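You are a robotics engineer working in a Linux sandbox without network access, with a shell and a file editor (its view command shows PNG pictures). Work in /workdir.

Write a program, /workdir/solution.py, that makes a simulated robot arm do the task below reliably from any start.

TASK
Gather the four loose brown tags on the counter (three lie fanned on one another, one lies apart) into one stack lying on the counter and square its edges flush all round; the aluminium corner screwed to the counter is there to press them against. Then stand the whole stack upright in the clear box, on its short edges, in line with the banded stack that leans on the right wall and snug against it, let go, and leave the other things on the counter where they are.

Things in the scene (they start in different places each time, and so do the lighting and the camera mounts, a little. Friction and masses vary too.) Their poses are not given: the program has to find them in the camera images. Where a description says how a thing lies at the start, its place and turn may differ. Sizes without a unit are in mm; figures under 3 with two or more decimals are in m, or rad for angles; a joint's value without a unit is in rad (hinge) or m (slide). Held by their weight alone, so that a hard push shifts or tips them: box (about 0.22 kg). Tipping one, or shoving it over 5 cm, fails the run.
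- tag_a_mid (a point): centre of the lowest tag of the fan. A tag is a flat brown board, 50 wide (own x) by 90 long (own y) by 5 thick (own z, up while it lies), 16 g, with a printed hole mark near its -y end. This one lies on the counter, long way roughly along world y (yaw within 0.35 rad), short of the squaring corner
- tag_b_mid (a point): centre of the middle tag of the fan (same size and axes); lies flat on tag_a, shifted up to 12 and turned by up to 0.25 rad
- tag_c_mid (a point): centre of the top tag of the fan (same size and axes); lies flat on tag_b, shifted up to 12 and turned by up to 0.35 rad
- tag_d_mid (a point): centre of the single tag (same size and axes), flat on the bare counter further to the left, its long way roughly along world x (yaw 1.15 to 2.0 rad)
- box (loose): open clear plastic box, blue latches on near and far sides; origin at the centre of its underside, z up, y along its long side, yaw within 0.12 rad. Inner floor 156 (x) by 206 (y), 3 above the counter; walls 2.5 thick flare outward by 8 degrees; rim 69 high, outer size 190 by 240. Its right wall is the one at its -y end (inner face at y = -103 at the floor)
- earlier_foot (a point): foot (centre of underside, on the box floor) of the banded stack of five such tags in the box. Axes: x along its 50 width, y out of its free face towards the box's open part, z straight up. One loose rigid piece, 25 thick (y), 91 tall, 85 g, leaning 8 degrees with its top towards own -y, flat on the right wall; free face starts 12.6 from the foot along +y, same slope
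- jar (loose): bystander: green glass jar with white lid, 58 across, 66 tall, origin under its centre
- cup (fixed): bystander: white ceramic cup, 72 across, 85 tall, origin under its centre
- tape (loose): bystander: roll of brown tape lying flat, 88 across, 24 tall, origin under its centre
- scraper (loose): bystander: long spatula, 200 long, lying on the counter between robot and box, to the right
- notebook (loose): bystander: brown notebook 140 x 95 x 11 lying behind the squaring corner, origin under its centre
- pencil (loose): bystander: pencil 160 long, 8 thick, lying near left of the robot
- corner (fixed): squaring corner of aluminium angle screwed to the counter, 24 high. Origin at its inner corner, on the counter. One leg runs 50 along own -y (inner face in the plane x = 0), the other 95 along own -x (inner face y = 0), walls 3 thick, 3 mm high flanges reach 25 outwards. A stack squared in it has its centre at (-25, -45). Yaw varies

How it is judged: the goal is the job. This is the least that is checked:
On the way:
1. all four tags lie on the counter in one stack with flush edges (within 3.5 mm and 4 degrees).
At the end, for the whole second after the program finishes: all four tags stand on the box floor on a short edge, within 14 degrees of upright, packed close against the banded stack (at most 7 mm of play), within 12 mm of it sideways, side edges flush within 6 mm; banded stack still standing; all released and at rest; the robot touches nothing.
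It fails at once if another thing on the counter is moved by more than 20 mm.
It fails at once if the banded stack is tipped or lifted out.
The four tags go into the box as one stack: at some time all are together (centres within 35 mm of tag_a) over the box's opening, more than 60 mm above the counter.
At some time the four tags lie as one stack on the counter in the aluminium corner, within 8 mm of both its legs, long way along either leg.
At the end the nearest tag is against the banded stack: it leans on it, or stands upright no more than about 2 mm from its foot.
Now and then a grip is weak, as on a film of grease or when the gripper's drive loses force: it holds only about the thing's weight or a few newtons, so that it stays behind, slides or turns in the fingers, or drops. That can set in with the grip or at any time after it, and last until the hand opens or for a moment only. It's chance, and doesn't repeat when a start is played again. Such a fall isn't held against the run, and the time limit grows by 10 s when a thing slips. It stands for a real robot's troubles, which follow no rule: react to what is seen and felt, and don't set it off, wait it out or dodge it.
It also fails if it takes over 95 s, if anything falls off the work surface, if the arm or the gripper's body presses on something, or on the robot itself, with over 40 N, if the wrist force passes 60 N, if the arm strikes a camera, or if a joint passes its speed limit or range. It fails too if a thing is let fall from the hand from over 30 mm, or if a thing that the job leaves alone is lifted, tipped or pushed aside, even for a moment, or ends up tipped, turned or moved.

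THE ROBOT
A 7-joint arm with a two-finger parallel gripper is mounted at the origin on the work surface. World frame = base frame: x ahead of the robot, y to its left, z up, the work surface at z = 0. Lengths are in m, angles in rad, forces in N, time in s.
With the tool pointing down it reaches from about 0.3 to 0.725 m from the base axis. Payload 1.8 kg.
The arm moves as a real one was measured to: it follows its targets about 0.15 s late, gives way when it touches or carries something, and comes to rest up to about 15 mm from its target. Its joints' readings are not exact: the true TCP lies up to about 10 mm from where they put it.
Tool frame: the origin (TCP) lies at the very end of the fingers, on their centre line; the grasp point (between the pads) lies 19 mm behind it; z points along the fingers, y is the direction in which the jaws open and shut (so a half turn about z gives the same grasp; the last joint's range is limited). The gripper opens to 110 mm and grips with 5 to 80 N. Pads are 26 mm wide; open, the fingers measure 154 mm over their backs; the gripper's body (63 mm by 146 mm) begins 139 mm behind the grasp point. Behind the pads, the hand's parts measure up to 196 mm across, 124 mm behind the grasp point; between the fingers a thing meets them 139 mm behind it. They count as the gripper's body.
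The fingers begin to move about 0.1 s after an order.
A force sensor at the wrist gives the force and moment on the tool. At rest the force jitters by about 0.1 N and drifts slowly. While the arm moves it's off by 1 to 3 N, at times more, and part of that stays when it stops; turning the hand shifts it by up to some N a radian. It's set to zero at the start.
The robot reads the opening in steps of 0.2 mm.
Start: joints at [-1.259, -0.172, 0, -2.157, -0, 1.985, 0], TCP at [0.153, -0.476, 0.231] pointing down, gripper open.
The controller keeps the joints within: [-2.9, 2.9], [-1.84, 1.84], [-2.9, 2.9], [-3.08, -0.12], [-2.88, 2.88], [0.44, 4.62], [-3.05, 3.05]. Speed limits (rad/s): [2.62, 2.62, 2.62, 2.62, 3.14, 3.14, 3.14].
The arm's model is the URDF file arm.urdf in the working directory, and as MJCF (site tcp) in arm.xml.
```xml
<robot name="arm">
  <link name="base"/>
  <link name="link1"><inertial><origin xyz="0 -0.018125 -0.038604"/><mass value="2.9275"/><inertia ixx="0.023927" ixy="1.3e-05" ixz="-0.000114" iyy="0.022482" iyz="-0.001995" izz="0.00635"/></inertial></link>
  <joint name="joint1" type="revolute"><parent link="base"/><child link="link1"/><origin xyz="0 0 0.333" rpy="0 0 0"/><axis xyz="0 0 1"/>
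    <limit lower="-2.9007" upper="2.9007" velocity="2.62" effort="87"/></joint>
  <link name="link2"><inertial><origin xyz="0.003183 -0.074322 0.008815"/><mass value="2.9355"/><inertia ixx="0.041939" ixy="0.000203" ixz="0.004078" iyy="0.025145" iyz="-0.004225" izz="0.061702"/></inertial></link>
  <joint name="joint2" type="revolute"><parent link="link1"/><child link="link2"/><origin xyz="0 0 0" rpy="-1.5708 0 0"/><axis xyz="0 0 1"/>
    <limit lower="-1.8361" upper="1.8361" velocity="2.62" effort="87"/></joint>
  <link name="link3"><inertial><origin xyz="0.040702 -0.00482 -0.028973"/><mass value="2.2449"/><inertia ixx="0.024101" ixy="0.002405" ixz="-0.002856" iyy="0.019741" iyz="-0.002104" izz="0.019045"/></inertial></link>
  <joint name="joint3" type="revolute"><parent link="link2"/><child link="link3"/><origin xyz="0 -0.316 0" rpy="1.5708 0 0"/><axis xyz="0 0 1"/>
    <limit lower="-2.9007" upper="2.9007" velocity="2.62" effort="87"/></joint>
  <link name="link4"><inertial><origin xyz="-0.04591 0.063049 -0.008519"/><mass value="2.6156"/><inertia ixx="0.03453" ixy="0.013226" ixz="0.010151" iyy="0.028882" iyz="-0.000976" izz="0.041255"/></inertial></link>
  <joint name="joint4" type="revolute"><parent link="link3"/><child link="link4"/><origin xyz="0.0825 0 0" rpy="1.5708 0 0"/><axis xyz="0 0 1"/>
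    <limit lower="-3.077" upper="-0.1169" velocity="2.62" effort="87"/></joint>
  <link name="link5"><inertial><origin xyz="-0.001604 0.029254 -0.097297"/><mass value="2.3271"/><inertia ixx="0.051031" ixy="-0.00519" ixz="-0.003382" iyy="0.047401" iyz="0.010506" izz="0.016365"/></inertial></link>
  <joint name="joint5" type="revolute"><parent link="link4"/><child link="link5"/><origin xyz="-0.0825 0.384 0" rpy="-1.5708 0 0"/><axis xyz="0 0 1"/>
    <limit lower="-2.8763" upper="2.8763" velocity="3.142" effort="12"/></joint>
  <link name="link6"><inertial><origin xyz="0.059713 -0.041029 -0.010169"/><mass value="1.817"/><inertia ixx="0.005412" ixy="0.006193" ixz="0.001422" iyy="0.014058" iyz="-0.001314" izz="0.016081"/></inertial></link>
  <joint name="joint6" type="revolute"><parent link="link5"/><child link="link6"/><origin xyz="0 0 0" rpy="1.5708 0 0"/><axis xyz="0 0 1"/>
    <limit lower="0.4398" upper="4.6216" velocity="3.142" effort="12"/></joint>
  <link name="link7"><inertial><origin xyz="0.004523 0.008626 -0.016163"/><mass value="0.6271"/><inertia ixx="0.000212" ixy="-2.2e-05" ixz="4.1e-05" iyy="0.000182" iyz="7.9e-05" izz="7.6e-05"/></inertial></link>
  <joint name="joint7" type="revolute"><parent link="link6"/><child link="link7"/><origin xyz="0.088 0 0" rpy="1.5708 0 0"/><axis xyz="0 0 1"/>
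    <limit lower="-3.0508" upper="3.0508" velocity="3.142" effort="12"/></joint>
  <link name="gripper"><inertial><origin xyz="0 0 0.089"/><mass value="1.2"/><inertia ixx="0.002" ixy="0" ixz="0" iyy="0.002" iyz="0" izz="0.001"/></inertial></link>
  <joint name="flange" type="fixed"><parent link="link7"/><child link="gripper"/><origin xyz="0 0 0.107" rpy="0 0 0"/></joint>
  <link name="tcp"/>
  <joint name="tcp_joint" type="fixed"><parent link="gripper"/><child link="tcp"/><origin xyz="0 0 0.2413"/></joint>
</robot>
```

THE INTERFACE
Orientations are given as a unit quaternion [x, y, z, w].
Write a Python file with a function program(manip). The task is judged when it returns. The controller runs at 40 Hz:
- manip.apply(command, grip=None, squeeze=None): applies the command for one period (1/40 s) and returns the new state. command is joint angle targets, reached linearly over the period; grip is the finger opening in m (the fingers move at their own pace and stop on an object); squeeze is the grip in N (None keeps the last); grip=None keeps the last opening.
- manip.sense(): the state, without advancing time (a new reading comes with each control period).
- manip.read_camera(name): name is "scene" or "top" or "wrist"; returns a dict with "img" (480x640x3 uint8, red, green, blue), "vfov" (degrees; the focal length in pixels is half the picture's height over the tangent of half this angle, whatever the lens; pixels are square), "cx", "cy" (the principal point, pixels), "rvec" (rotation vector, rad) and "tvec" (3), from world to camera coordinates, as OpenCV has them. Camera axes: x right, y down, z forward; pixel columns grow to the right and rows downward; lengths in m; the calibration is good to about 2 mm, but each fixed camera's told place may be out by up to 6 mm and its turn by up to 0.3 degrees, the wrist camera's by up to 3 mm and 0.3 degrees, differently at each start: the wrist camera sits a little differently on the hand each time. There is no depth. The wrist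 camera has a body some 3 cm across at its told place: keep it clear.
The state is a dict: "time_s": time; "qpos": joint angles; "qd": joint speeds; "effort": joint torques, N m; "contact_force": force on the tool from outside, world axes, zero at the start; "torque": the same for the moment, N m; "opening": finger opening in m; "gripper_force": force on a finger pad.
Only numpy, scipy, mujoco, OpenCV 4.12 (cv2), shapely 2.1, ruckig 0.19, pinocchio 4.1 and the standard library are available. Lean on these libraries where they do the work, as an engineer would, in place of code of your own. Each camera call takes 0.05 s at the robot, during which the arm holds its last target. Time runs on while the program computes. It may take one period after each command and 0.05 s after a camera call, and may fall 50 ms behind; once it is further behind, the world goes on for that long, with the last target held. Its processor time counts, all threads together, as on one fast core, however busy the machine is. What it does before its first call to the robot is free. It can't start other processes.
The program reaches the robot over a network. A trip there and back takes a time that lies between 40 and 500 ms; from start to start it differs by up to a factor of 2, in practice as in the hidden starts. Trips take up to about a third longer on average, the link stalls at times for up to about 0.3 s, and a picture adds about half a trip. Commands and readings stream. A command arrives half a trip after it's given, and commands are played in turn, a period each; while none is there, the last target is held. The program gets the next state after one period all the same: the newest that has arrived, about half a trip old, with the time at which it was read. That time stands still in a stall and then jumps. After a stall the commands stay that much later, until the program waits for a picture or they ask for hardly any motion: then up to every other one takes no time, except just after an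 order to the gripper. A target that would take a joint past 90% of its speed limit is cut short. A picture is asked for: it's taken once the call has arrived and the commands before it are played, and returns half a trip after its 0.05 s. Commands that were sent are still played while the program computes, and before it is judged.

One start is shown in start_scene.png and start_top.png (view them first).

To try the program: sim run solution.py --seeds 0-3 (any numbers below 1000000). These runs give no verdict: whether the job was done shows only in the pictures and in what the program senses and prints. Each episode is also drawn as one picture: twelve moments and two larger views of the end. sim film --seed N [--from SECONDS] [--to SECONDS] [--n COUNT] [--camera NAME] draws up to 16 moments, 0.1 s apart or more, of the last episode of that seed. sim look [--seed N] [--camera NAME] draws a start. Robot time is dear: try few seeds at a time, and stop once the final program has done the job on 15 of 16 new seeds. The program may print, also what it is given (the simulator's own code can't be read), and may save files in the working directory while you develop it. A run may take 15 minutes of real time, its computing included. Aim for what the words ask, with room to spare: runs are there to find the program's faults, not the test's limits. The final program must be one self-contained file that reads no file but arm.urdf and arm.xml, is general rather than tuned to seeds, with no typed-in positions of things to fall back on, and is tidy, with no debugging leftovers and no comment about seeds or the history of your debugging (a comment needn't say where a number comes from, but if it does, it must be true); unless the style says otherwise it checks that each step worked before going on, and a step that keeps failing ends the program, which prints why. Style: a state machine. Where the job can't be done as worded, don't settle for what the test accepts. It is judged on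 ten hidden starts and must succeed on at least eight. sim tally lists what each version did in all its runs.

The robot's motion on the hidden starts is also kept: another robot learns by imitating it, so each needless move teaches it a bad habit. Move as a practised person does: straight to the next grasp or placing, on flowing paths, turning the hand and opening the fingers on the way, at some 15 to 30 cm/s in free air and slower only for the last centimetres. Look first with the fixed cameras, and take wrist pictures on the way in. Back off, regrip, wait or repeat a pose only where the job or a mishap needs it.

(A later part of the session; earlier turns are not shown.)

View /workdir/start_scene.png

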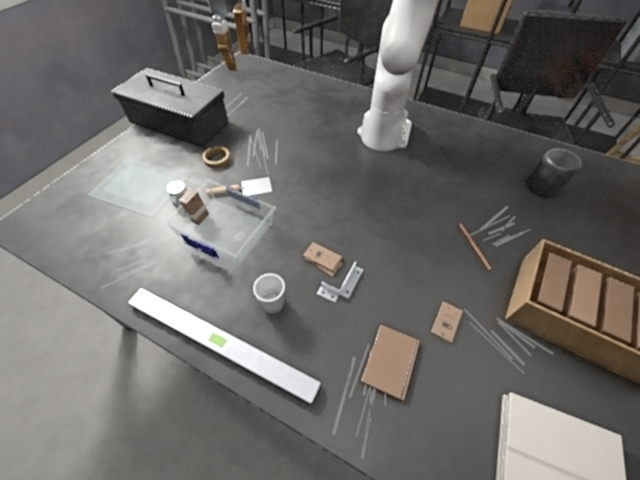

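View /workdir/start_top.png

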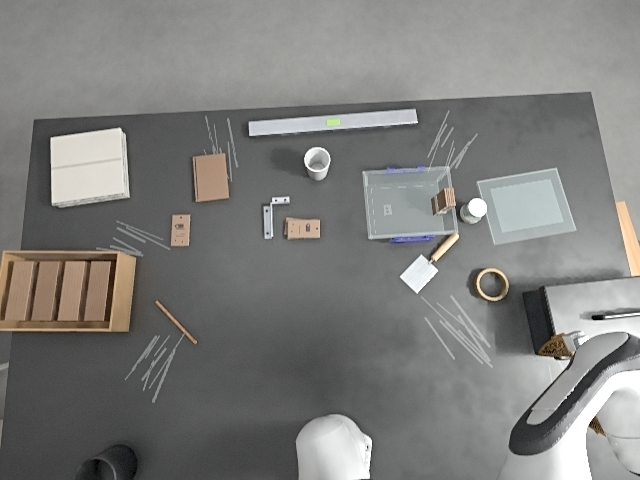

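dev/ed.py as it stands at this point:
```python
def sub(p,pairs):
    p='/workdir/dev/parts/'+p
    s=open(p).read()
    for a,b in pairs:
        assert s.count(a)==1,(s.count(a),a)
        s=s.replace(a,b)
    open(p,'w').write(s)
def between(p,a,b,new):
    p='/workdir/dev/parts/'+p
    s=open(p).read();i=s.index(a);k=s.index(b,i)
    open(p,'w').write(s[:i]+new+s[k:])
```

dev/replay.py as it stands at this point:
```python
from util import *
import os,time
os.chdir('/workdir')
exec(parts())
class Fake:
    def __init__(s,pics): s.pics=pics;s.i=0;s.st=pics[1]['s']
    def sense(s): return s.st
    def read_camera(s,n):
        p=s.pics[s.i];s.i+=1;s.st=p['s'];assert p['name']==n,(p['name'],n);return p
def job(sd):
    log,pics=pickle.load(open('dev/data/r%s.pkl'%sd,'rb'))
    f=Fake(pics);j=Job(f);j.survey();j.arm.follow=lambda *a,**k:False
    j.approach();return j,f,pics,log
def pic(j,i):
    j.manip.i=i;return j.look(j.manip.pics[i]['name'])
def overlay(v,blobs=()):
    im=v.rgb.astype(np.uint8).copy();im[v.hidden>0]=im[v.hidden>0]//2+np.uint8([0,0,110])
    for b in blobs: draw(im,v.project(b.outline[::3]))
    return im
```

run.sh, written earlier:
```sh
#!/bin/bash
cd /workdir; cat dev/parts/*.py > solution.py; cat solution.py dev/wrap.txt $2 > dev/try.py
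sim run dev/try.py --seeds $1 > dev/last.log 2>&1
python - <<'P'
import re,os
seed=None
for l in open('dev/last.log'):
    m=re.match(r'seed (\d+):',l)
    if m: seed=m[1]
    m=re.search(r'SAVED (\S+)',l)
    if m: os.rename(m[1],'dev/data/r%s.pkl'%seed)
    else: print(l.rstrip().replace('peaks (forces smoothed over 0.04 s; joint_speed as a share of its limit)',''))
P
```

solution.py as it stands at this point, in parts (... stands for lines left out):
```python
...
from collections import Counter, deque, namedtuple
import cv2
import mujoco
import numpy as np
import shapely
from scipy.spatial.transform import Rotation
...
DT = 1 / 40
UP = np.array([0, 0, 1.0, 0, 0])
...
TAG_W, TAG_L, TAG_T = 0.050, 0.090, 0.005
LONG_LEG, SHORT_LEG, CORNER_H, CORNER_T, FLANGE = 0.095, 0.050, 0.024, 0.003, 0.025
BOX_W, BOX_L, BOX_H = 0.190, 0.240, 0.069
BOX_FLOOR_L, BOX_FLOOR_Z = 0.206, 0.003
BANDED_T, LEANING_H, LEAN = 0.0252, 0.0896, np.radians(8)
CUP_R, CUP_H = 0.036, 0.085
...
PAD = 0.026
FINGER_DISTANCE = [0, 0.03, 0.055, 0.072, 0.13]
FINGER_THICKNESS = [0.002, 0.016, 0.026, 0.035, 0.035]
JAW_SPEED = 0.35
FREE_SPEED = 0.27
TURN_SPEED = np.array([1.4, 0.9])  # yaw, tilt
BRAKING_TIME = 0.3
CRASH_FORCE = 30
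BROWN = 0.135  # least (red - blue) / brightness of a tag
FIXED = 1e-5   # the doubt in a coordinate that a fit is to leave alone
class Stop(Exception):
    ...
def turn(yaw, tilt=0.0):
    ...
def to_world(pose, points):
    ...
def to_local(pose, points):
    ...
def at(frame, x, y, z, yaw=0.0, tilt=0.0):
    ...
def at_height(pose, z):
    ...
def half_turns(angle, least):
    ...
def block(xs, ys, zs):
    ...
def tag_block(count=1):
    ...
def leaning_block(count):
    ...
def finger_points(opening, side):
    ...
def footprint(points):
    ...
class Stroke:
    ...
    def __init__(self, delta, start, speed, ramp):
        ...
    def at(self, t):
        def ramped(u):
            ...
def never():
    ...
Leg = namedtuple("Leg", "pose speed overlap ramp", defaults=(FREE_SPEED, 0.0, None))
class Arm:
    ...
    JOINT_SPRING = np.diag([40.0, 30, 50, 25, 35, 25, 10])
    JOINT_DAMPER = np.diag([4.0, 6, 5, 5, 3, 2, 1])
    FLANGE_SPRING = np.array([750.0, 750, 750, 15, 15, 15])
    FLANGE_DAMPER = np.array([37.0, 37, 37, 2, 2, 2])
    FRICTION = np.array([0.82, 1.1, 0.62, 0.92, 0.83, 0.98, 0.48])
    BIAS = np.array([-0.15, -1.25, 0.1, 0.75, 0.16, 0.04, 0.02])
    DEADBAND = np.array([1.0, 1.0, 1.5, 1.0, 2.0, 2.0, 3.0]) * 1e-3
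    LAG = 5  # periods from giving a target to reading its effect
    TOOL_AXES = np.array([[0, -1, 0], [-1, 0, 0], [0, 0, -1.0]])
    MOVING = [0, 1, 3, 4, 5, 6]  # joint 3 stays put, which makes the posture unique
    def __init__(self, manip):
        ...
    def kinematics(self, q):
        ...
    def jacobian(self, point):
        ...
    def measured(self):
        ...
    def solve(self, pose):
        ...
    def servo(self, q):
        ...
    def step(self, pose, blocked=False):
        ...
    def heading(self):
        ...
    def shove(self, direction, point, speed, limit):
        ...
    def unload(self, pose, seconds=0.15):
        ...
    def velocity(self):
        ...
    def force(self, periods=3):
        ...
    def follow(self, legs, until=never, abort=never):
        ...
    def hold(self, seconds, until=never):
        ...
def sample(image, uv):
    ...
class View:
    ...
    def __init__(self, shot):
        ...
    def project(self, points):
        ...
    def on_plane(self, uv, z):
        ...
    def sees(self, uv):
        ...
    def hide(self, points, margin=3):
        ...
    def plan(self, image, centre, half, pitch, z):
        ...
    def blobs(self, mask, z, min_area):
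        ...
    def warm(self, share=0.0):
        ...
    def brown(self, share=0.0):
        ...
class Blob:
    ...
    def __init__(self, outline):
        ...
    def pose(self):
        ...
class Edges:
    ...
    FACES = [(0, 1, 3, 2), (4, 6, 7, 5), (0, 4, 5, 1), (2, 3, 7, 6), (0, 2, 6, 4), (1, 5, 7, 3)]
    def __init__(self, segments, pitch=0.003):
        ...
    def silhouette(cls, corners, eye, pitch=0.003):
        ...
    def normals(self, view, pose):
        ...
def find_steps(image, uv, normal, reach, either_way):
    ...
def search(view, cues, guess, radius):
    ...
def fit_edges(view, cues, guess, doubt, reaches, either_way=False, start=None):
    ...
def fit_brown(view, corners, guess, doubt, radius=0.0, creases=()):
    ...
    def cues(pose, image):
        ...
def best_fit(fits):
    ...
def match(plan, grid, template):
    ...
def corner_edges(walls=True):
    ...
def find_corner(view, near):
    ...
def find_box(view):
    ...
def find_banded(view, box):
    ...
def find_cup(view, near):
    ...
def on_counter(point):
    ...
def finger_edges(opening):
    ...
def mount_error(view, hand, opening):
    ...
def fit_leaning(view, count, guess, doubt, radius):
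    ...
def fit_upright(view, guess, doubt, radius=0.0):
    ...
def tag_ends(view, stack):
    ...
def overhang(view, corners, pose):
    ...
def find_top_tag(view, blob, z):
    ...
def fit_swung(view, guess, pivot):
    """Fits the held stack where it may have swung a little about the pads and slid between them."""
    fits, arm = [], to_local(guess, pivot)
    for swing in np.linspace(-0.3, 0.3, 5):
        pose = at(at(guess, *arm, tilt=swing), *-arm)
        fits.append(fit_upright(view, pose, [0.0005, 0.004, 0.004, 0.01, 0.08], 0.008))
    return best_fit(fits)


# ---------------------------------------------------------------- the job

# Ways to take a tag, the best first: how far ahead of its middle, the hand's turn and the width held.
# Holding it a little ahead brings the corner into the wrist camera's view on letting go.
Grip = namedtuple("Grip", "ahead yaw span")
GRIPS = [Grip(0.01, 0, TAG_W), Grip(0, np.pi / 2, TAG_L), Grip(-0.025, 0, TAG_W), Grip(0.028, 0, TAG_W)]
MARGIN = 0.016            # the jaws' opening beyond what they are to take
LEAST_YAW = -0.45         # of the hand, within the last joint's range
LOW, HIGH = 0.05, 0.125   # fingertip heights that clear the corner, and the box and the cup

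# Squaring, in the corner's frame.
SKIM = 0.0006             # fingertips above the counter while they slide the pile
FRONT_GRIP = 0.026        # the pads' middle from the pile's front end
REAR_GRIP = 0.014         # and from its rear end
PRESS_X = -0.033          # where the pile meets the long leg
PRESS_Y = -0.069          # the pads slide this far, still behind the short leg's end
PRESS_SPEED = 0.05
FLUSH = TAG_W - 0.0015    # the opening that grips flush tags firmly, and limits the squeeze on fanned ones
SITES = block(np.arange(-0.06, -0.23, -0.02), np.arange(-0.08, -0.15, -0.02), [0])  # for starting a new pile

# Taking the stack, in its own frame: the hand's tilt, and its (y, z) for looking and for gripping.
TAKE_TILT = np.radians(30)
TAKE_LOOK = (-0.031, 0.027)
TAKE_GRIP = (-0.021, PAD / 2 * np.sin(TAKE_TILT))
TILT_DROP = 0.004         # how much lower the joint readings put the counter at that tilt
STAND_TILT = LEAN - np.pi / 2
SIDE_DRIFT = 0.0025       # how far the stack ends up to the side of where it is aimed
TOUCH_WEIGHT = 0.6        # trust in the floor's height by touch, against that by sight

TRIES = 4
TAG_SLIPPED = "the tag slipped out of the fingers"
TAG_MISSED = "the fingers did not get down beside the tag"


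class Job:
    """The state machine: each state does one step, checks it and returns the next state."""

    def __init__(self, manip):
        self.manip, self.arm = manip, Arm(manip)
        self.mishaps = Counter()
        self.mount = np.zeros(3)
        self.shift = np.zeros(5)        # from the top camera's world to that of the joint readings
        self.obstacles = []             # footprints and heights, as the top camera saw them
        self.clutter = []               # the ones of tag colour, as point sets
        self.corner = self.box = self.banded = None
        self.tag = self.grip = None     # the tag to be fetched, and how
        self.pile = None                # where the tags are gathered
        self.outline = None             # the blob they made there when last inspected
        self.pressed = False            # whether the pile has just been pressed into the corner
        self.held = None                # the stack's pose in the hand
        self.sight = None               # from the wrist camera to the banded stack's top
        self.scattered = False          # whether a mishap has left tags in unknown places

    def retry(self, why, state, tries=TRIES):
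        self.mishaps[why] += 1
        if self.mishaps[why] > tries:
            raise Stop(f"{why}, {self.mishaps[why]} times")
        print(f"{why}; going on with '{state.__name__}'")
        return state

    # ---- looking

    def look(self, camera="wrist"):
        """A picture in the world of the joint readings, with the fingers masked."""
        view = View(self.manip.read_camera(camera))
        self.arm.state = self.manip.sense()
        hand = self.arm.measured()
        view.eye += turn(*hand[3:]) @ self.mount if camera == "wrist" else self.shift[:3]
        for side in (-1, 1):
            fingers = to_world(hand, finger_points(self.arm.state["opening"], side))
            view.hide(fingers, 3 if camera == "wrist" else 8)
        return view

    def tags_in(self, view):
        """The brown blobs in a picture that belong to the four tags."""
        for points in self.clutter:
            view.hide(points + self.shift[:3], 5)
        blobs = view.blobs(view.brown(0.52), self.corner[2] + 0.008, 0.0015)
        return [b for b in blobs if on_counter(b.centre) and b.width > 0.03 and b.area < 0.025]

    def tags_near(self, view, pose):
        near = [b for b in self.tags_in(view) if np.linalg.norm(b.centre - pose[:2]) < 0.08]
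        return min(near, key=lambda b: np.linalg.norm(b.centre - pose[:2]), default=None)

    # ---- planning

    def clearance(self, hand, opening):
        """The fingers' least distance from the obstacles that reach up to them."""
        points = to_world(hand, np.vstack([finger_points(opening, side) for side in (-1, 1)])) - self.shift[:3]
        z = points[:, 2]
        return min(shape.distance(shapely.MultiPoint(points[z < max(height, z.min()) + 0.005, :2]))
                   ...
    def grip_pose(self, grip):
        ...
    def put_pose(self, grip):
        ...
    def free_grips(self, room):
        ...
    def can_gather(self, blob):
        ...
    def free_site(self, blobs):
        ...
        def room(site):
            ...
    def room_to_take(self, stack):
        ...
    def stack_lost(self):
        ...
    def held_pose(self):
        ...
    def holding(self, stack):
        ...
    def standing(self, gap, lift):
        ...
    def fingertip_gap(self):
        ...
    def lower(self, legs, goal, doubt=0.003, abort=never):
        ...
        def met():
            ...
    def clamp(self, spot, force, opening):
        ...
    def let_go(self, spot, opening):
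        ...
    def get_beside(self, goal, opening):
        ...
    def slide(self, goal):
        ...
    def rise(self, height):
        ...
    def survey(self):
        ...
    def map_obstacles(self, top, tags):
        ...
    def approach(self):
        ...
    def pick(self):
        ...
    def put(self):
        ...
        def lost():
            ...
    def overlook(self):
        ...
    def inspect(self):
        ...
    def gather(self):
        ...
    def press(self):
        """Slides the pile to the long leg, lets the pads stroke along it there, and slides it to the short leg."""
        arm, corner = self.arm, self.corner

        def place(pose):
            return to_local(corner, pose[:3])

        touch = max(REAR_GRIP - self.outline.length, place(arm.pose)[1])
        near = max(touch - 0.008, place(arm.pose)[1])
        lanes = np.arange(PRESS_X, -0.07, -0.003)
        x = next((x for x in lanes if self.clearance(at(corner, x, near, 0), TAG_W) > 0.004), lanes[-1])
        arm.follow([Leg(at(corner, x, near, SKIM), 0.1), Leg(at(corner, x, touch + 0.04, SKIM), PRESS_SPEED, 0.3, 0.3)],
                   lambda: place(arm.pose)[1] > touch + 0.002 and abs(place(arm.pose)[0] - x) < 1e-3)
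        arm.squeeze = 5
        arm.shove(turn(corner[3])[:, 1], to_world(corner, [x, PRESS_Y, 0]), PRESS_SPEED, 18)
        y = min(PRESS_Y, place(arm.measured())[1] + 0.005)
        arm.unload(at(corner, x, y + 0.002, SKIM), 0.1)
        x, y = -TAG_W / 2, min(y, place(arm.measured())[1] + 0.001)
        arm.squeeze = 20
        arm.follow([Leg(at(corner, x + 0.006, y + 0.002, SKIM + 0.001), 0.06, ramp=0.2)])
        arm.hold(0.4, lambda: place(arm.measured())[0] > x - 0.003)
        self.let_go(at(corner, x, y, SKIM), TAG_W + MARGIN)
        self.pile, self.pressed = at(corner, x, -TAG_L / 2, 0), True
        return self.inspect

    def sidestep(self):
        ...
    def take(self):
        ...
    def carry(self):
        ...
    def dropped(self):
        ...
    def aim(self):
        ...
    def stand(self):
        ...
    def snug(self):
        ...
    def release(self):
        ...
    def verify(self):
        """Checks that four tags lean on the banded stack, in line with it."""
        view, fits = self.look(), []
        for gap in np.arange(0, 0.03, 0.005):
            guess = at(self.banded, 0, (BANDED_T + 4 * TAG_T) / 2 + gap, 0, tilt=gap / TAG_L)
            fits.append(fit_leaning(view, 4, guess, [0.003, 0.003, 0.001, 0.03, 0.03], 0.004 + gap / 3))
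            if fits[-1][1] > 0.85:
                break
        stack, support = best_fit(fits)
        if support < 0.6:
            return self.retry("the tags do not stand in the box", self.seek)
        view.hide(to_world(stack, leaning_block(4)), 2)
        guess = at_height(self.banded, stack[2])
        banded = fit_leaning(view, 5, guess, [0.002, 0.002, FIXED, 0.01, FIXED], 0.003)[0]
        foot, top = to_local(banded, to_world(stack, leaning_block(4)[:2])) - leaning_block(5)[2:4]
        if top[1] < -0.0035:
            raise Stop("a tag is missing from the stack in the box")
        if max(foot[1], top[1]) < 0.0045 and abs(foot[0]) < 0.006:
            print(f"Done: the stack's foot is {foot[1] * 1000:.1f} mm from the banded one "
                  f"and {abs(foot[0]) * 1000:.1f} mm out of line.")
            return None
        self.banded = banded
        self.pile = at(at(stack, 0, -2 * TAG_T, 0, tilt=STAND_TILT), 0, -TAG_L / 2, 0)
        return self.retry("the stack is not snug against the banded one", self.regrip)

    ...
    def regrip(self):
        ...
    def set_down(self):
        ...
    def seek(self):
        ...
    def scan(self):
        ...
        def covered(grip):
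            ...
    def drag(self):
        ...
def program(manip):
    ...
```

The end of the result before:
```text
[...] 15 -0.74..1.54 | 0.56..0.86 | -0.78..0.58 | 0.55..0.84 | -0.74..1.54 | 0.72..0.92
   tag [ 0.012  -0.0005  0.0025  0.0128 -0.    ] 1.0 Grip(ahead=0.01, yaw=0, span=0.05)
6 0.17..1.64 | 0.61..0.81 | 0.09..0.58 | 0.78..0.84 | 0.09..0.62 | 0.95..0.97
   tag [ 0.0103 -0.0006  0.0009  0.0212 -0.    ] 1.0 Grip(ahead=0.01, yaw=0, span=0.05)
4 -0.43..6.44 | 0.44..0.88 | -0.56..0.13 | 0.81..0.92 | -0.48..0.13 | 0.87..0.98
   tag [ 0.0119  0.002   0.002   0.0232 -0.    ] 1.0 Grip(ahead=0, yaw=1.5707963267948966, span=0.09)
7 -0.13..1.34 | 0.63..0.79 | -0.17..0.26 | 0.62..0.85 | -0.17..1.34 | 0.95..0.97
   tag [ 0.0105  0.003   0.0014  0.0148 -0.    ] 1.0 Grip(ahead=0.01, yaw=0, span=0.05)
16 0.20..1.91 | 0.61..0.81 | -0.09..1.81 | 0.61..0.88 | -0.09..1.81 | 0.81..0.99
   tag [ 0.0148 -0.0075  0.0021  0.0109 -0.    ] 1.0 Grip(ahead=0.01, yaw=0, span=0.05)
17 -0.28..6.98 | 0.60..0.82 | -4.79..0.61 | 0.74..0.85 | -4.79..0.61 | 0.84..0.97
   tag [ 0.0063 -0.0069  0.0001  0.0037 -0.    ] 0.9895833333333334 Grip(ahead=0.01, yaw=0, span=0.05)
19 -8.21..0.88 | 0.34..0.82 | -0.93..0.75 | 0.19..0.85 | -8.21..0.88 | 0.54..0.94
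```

```bash
cd /workdir/dev && python - <<'P'
from ed import *
sub('4_task.py',[
('''        guess = at_height(self.banded, stack[2])
        banded = fit_leaning(view, 5, guess, [0.002, 0.002, FIXED, 0.01, FIXED], 0.003)[0]
''','''        behind = at(stack * [1, 1, 1, 1, 0], 0, -(BANDED_T + 4 * TAG_T) / 2, 0, self.banded[3] - stack[3])
        banded = best_fit(fit_leaning(view, 5, guess, [0.002, 0.002, FIXED, 0.01, FIXED], radius)
                          for guess, radius in ((at_height(self.banded, stack[2]), 0.003), (behind, 0)))[0]
'''),
('''        if top[1] < -0.0035:
''','''        if top[1] < -0.0035 and self.any_stray(to_world(stack, leaning_block(4))):
'''),
('''    # ---- planning
''','''    def any_stray(self, stack):
        """Whether any camera sees a tag outside the given block."""
        views = [self.look(camera) for camera in ("wrist", "top", "scene")]
        for view in views:
            view.hide(stack, 8)
        return any(self.tags_in(view) for view in views)

    # ---- planning
'''),
('''        arm.follow([Leg(at(corner, x + 0.006, y + 0.002, SKIM + 0.001), 0.06, ramp=0.2)])
        arm.hold(0.4, lambda: place(arm.measured())[0] > x - 0.003)
''','''        arm.follow([Leg(at(corner, x + 0.006, y + 0.002, SKIM + 0.001), 0.06, ramp=0.2)])
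        if not arm.hold(0.35, arrived):
            arm.follow([Leg(at(corner, x + 0.016, y + 0.002, SKIM + 0.003), 0.02)], arrived)
'''),
('''        touch = max(REAR_GRIP - self''','''        def arrived():
            return place(arm.measured())[0] > -TAG_W / 2 - 0.003 or -arm.force() @ turn(corner[3])[:, 0] > 15

        touch = max(REAR_GRIP - self'''),
])
P
cd ..; cat dev/parts/*.py | grep -v "#dbg" > solution.py; awk 'length>120' solution.py; python -c "import ast;ast.parse(open('solution.py').read())"; dev/run.sh 202 | tail -40
```

```text
seed 202: ran (24.27 s, 0.06 s of it while the program computed)
  : {'wrist_N': 13.78, 'joint_speed': 0.53}
  printed:
      0.0 survey
      0.0 approach
      3.9    tag [ 0.0052  0.0005  0.0004  0.0168 -0.    ] 1.0 Grip(ahead=0.01, yaw=0, span=0.05)
      3.9 pick
      5.1    hit 0.0005336447344355189
      5.4 put
      7.7    hit 0.00017788325656025242
      8.0 inspect
      8.0    corner [-0.0044 -0.0018  0.0001  0.0095  0.    ] 0.9516129032258065
      8.0    pile [-0.0659 -0.0918  0.    ] 0.1457431207968486 0.06032380500923118 0.10508741399457114
      8.0 gather
      8.0    room 0.021085113831010943
      8.9    hit -0.0002094691674986136
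     10.5 press
     11.3    carried 0.048737 10.905370190675612 [-0.2312  0.0672 -0.0757] -0.033 [-0.033  -0.0885  0.0006]
     12.1    pressed [-0.0309 -0.0738  0.0015] 0.049552 [ 1.2043 -8.0147 -0.9408]
     13.7    slid [-0.0275 -0.0726  0.0021] 0.048737 [-6.286  -3.994   1.7156]
     13.9 inspect
     13.9    corner [ 0.     -0.0012 -0.     -0.0012  0.    ] 0.9047619047619048
     13.9    pile [-0.0271 -0.04    0.    ] 0.01187983336178702 0.055903301403786465 0.10265937012812873
     13.9    stack [ 0.     -0.0004 -0.0009] -0.002905770646565279 0.8315789473684211 0.0
     13.9 take
     15.2    take [-0.0042 -0.0034 -0.0028] -0.001958230650764878 0.7019230769230769
     16.4    hit -0.0015635095906184823
     16.6 carry
     19.7 aim
     19.7    held [-0.0005  0.0014  0.0003] [ 0.0102 -0.019 ] 0.9557522123893806 [0.9512 0.8892 1.1107 1.0488] 0.047922 30.016729060253738
     19.7    banded [ 0.0039 -0.0069 -0.0016  0.0179  0.    ] 0.8761904761904762
     19.7 stand
     21.3    hit 0.0012329117585629379
     21.4 snug
     21.7 release
     22.8 verify
     22.8    end [ 0.0004 -0.0002  0.    ] [0.0004 0.0001 0.0001] 0.9224806201550387 [ 0.0011  0.0004 -0.0009  0.0026 -0.    ]
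     22.8 Done: the stack's foot is -0.2 mm from the banded one and 0.4 mm out of line.
seed 202 drawn, picture: /workdir/pics/film_104_202.png
1 run
```

```bash
cd /workdir/dev && cat wrap.txt | head -40; cat > t18.py <<'P'
from replay import *
import sys
for sd in sys.argv[1:]:
    j,f,pics,log=job(sd)
    print(type(log[0]), log[0] if not isinstance(log[0],dict) else log[0].keys())
P
python t18.py 202
```

```text


import pickle as _pk, traceback as _tb, builtins as _bi, time as _tm
np.set_printoptions(precision=4,suppress=True,linewidth=170)
_prog=program
class _Rec:
    def __init__(s,m): s.m=m;s.log=[];s.pics=[];s.t=0
    def apply(s,q,grip=None,squeeze=None):
        r=s.m.apply(q,grip=grip,squeeze=squeeze);s.log.append((np.array(q),r,grip,_ref[0]));s.t=r['time_s'];return r
    def sense(s): return s.m.sense()
    def read_camera(s,n):
        c=s.m.read_camera(n);d=dict(c);d['s']=s.m.sense();d['k']=len(s.log);d['name']=n;s.pics.append(d);return c
_ref=[None];_st=Arm.step
def _step(self,pose,blocked=False): _ref[0]=np.array(pose);_st(self,pose,blocked)
Arm.step=_step
def program(manip):
    r=_Rec(manip)
    globals()['print']=lambda *a:_bi.print('%5.1f'%r.t,*a)
    try: _prog(r)
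    except Exception: _bi.print(_tb.format_exc())
    name='dev/data/run_%d.pkl'%(abs(hash(r.pics[0]['tvec'].tobytes()))%10**8)
    _pk.dump((r.log,r.pics),open(name,'wb'));_bi.print('SAVED',name)
   tag [ 0.0052  0.0005  0.0004  0.0168 -0.    ] 1.0 Grip(ahead=0.01, yaw=0, span=0.05)
<class 'tuple'> (array([-1.2615, -0.1766,  0.0023, -2.1578,  0.0028,  1.9833,  0.0003]), {'time_s': 0.3333, 'qpos': array([-1.259 , -0.1697, -0.0001, -2.1561,  0.    ,  1.9854, -0.    ]), 'qd': array([-0.0015,  0.0001, -0.0019,  0.0001, -0.0009,  0.0007, -0.0003]), 'effort': array([  0.0178, -27.3917,  -0.1789,  25.3081,   0.7632,   2.6585,  -0.078 ]), 'contact_force': array([0.0439, 0.1122, 0.2475]), 'torque': array([-0.0054, -0.0063,  0.0068]), 'gripper_force': 0.0, 'opening': 0.110514}, 0.066, array([ 0.1534, -0.4761,  0.2304,  0.3118,  0.001 ]))
```

```bash
cd /workdir/dev && cat > t18.py <<'P'
from replay import *
import sys
for sd in sys.argv[1:]:
    j,f,pics,log=job(sd)
    v=pic(j,3);cues=[(corner_edges(), v.light)]
    c=fit_edges(v,cues,search(v,cues,j.corner,.01),[0.003, 0.003, 0.0005, 0.03, FIXED], (5, 3, 2))[0]
    k=pics[4]['k'];print(sd)
    for q,s,g,ref in log[k-75:k:4]:
        j.arm.state=s;m=to_local(c,j.arm.measured()[:3]);F=np.array(s['contact_force'])@turn(c[3])
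        print('  %.2f ref %s meas %s F %s op %.1f'%(s['time_s'],np.round(to_local(c,ref[:3])*1e3,1),np.round(m*1e3,1),np.round(F,1),s['opening']*1e3))
P
python t18.py 202 102 32 | grep -v tag
```

```text
202
  12.08 ref [-32.9 -61.9   0.9] meas [-31.  -75.    1.7] F [ 1.3 -8.  -1.6] op 49.6
  12.18 ref [-32.9 -64.5   0.9] meas [-30.8 -73.4   1.7] F [ 1.3 -7.6  0.1] op 49.6
  12.28 ref [-32.9 -67.4   0.9] meas [-30.8 -72.5   1.7] F [ 1.1 -8.  -0.4] op 49.6
  12.38 ref [-31.  -67.7   1. ] meas [-30.8 -72.3   1.7] F [ 1.1 -8.4 -0.2] op 49.6
  12.48 ref [-25.5 -68.6   1.4] meas [-30.8 -72.3   1.7] F [ 1.3 -5.8 -0.1] op 48.9
  12.58 ref [-20.4 -69.5   1.8] meas [-30.7 -72.4   1.7] F [-0.  -5.1  0.5] op 48.7
  12.68 ref [-18.9 -69.7   1.9] meas [-30.3 -72.4   1.8] F [-2.3 -4.6  2.1] op 48.7
  12.78 ref [-18.9 -69.7   1.9] meas [-30.  -72.7   2.1] F [-3.5 -3.6  1.3] op 48.7
  12.88 ref [-18.9 -69.7   1.9] meas [-29.  -72.9   2.2] F [-3.7 -4.1  1.5] op 48.7
  12.98 ref [-18.9 -69.7   1.9] meas [-29.  -72.9   2.2] F [-4.2 -3.7  1.4] op 48.7
  13.08 ref [-18.9 -69.7   1.9] meas [-28.9 -72.9   2.2] F [-4.6 -3.9  2.5] op 48.7
  13.18 ref [-18.1 -69.7   2.1] meas [-28.9 -72.9   2.2] F [-4.9 -3.7  2.4] op 48.7
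  13.28 ref [-16.2 -69.7   2.4] meas [-28.9 -72.9   2.2] F [-4.9 -3.7  2.7] op 48.7
  13.38 ref [-14.2 -69.7   2.8] meas [-28.9 -72.9   2.2] F [-5.5 -4.   2.4] op 48.7
  13.48 ref [-12.3 -69.7   3.2] meas [-28.4 -73.    2.1] F [-8.5 -4.   5.1] op 48.7
  13.57 ref [-10.3 -69.7   3.6] meas [-28.3 -73.    2.1] F [-9.1 -4.3  4.5] op 48.7
  13.68 ref [-11.8 -70.1   3.4] meas [-26.2 -73.    2.6] F [-4.1 -4.3 -0.4] op 48.7
  13.78 ref [-22.3 -71.4   1.4] meas [-24.2 -73.2   1.8] F [-9.4 -3.7  5.9] op 48.7
  13.88 ref [-24.9 -71.7   0.9] meas [-24.  -73.2   1.7] F [-11.5  -3.7   6.6] op 48.7
102
  12.62 ref [-33.  -73.    0.5] meas [-34.1 -91.5   0.5] F [-1.1 -1.2  0. ] op 49.4
  12.72 ref [-33.  -68.5   0.5] meas [-34.7 -88.    0.6] F [-0.7 -2.7  0.7] op 49.4
  12.82 ref [-33.  -65.7   0.5] meas [-35.8 -84.9   0.5] F [-0.9 -5.7  1.6] op 49.4
  12.92 ref [-33.  -64.1   0.5] meas [-36.2 -83.2   0.7] F [-0.2 -6.2  0.9] op 49.4
  13.02 ref [-33.  -63.5   0.5] meas [-36.1 -80.2   0.6] F [-0.4 -6.3  0.7] op 49.6
  13.12 ref [-33.  -63.5   0.5] meas [-36.  -77.    0.6] F [-0.2 -6.2  1.2] op 49.6
  13.22 ref [-33.  -62.6   0.5] meas [-36.  -75.7   0.6] F [-1.2 -7.7  1.5] op 49.6
  13.32 ref [-33.  -60.3   0.5] meas [-36.  -75.5   0.6] F [-1.2 -7.4  1.4] op 49.6
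  13.42 ref [-33.  -58.1   0.5] meas [-36.  -75.5   0.6] F [-1.1 -7.9  1.2] op 49.6
  13.52 ref [-33.  -56.4   0.5] meas [-36.  -74.4   0.5] F [-1.2 -8.1  1.3] op 49.6
  13.62 ref [-33.  -64.3   0.5] meas [-35.9 -72.    0.5] F [-1.5 -7.6  1.1] op 49.6
  13.72 ref [-32.9 -67.1   0.5] meas [-35.9 -69.8   0.5] F [-1.1 -7.8  1.4] op 49.6
  13.82 ref [-29.9 -67.2   0.7] meas [-35.8 -68.1   0.5] F [-1.3 -7.8  1.6] op 49.6
  13.92 ref [-24.1 -67.6   1.1] meas [-35.6 -68.2   0.5] F [-0.7 -2.4  0.8] op 48.9
  14.02 ref [-19.7 -67.8   1.4] meas [-35.2 -68.3   0.5] F [-2.1 -1.5  1.3] op 48.7
  14.12 ref [-19.  -67.8   1.5] meas [-31.6 -68.5   0.6] F [-0.3  0.4 -0.3] op 48.7
  14.22 ref [-20.  -68.2   1.3] meas [-25.1 -69.    0.9] F [-3.9 -0.5  1.2] op 48.7
  14.30 ref [-24.  -69.5   0.6] meas [-25.4 -69.3   0.8] F [-2.   0.   0.1] op 48.7
  14.42 ref [-25.  -69.8   0.5] meas [-25.5 -69.3   1.1] F [-1.5  0.1 -0.7] op 48.7
32
  12.69 ref [-35.3 -95.   -0.1] meas [ -48.2 -102.7    0.4] F [-0.3 -0.2 -1.3] op 48.7
  12.79 ref [-33.2 -90.7  -0.1] meas [-40.5 -98.6   0.2] F [-0.1 -0.4 -0.5] op 48.7
  12.89 ref [-33.  -85.8  -0.1] meas [-35.9 -94.8   0.1] F [-0.5 -0.2  0.1] op 48.7
  12.99 ref [-33.  -80.8  -0.1] meas [-34.2 -90.6   0.1] F [-0.1 -0.4  0.2] op 48.7
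  13.09 ref [-33.  -75.8  -0.1] meas [-33.8 -85.9   0.1] F [-0.9 -0.8  0.9] op 49.6
  13.19 ref [-33.  -71.1  -0.1] meas [-33.6 -81.    0.1] F [ 0.2 -1.9  0.5] op 49.6
  13.29 ref [-33.  -67.7  -0.1] meas [-33.7 -79.1   0. ] F [-2.  -6.4  1.1] op 49.6
  13.39 ref [-33.  -64.5  -0.1] meas [-33.8 -78.9   0. ] F [-1.8 -7.2  1.2] op 49.6
  13.49 ref [-33.  -62.   -0.1] meas [-34.  -77.2  -0.1] F [-2.4 -8.3  1.1] op 49.6
  13.58 ref [-33.  -60.   -0.1] meas [-34.4 -74.8  -0.4] F [-3.  -8.9  0.9] op 49.6
  13.69 ref [-33.  -60.9  -0.1] meas [-34.7 -72.1  -0.5] F [-1.5 -9.   1.6] op 49.6
  13.79 ref [-33.  -67.   -0.1] meas [-34.8 -70.3  -0.4] F [-1.6 -8.8  0.2] op 49.6
  13.89 ref [-31.9 -67.   -0. ] meas [-34.8 -69.4  -0.4] F [-1.1 -8.2  0.3] op 49.2
  13.99 ref [-27.  -67.1   0.3] meas [-34.7 -69.8  -0.4] F [-1.3 -3.7  0.4] op 48.9
  14.09 ref [-21.4 -67.3   0.7] meas [-34.4 -69.8  -0.4] F [-3.4 -3.7  1.6] op 48.7
  14.19 ref [-19.  -67.3   0.9] meas [-32.  -70.1   0.2] F [-2.9 -2.3 -0.1] op 48.7
  14.29 ref [-20.  -67.7   0.7] meas [-26.3 -70.4   0.7] F [-0.6 -1.9 -0.5] op 48.7
  14.39 ref [-24. -69.   0.] meas [-25.4 -70.5   0.1] F [-2.4 -1.9  0.4] op 48.7
  14.49 ref [-25.  -69.3  -0.1] meas [-24.9 -70.4   0.1] F [-1.  -0.6  0.1] op 55.6
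```

```bash
cd /workdir/dev && python - <<'P'
from ed import *
sub('4_task.py',[
('''[Leg(at(corner, x + 0.016, y + 0.002, SKIM + 0.003), 0.02)], arrived)''','''[Leg(at(corner, x + 0.015, y + 0.001, SKIM + 0.004), 0.025)], arrived)'''),
])
P
cd ..; cat dev/parts/*.py | grep -v "#dbg" > solution.py; awk 'length>120' solution.py; md5sum solution.py; sim run solution.py --seeds 300-303
```

```text
67e3d804b3478c4c01400c0e1dedc27d  solution.py
seed 300: ran (31.89 s, 0.07 s of it while the program computed)
  peaks (forces smoothed over 0.04 s; joint_speed as a share of its limit): {'wrist_N': 10.54, 'joint_speed': 0.49}
  printed:
    the stack is not four flush tags in the corner; going on with 'gather'
    the pile lay too close to something to be patted; going on with 'inspect'
    Done: the stack's foot is -0.0 mm from the banded one and 0.3 mm out of line.
seed 301: ran (24.79 s)
  peaks (forces smoothed over 0.04 s; joint_speed as a share of its limit): {'wrist_N': 8.93, 'joint_speed': 0.55}
  printed:
    Done: the stack's foot is 1.5 mm from the banded one and 0.3 mm out of line.
seed 302: ran (26.47 s)
  peaks (forces smoothed over 0.04 s; joint_speed as a share of its limit): {'wrist_N': 9.58, 'joint_speed': 0.38}
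  printed:
    Done: the stack's foot is 0.6 mm from the banded one and 1.9 mm out of line.
seed 303: ran (23.87 s)
  peaks (forces smoothed over 0.04 s; joint_speed as a share of its limit): {'wrist_N': 12.12, 'joint_speed': 0.5}
  printed:
    Done: the stack's foot is 1.0 mm from the banded one and 0.4 mm out of line.
seed 300 drawn, picture: /workdir/pics/film_108_300.png
seed 301 drawn, picture: /workdir/pics/film_108_301.png
seed 302 drawn, picture: /workdir/pics/film_108_302.png
seed 303 drawn, picture: /workdir/pics/film_108_303.png
4 run
```

View /workdir/pics/film_108_300.png

```bash
cd /workdir; sim run solution.py --seeds 304-307; cat dev/ends.py
```

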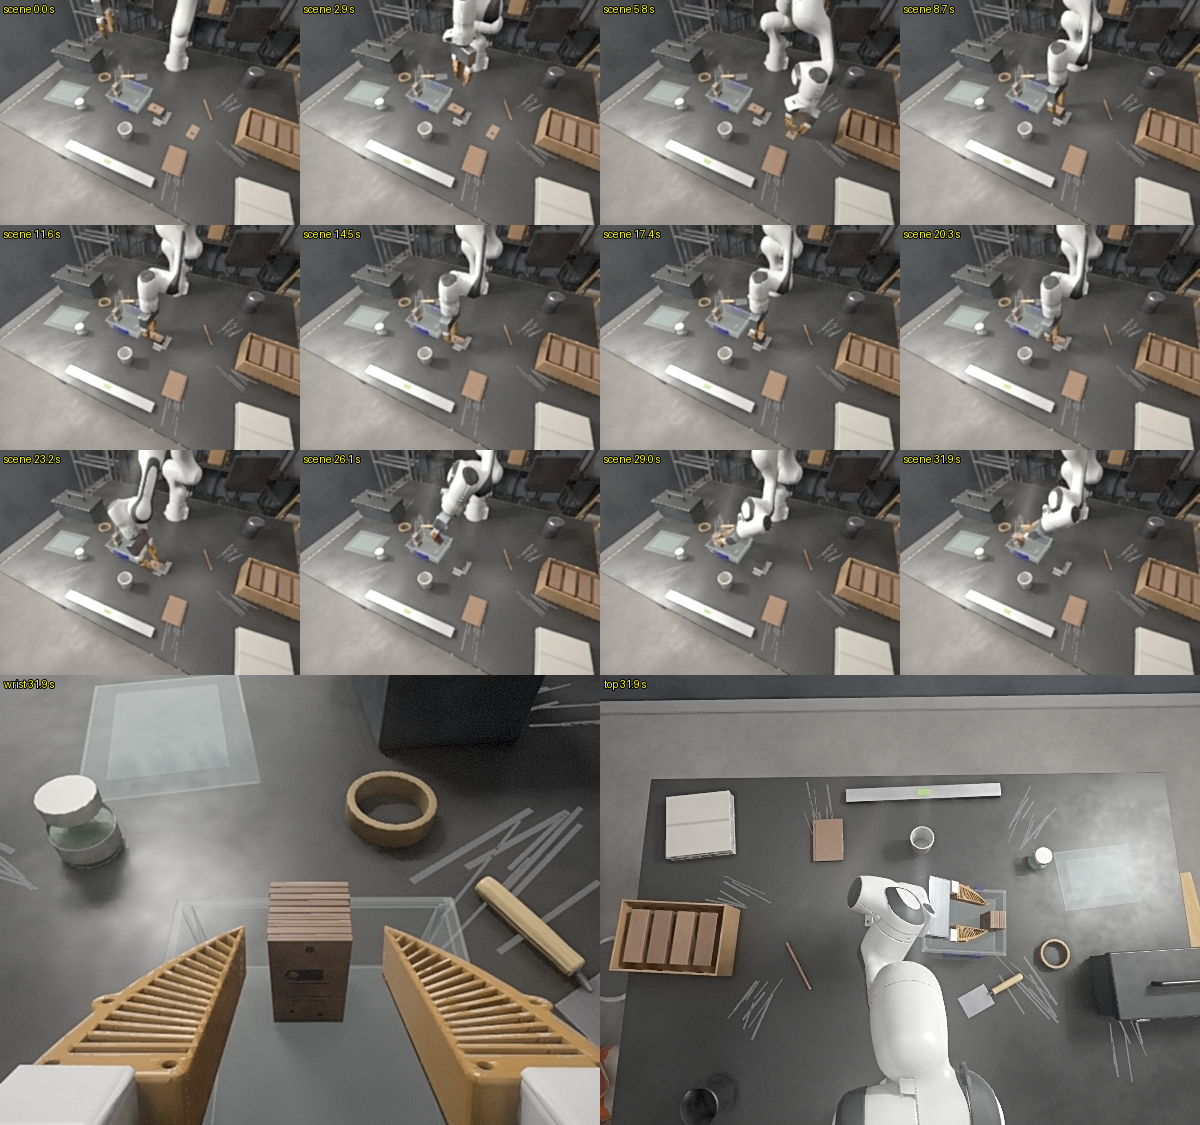

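```text
seed 304: ran (25.14 s)
  peaks (forces smoothed over 0.04 s; joint_speed as a share of its limit): {'wrist_N': 10.96, 'joint_speed': 0.5}
  printed:
    Done: the stack's foot is -0.5 mm from the banded one and 0.3 mm out of line.
seed 305: ran (26.28 s)
  peaks (forces smoothed over 0.04 s; joint_speed as a share of its limit): {'wrist_N': 10.31, 'joint_speed': 0.44}
  printed:
    Done: the stack's foot is -0.8 mm from the banded one and 1.2 mm out of line.
seed 306: ran (25.89 s)
  peaks (forces smoothed over 0.04 s; joint_speed as a share of its limit): {'wrist_N': 9.83, 'joint_speed': 0.53}
  printed:
    Done: the stack's foot is -0.8 mm from the banded one and 0.4 mm out of line.
seed 307: ran (29.12 s)
  peaks (forces smoothed over 0.04 s; joint_speed as a share of its limit): {'wrist_N': 10.71, 'joint_speed': 0.42}
  printed:
    the stack is not snug against the banded one; going on with 'regrip'
    Done: the stack's foot is -0.5 mm from the banded one and 0.0 mm out of line.
seed 304 drawn, picture: /workdir/pics/film_112_304.png
seed 305 drawn, picture: /workdir/pics/film_112_305.png
seed 306 drawn, picture: /workdir/pics/film_112_306.png
seed 307 drawn, picture: /workdir/pics/film_112_307.png
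4 run
import sys
from util import *
ims=[]
for sd in sys.argv[1:]:
    log,pics=pickle.load(open('data/r%s.pkl'%sd,'rb'));im=cv2.resize(pics[-1]['img'][185:395,260:420],None,fx=3,fy=3,interpolation=cv2.INTER_CUBIC);cv2.putText(im,sd,(5,25),0,.8,(0,255,0),2);ims.append(im)
grid(ims,4,'/tmp/a.png')
```

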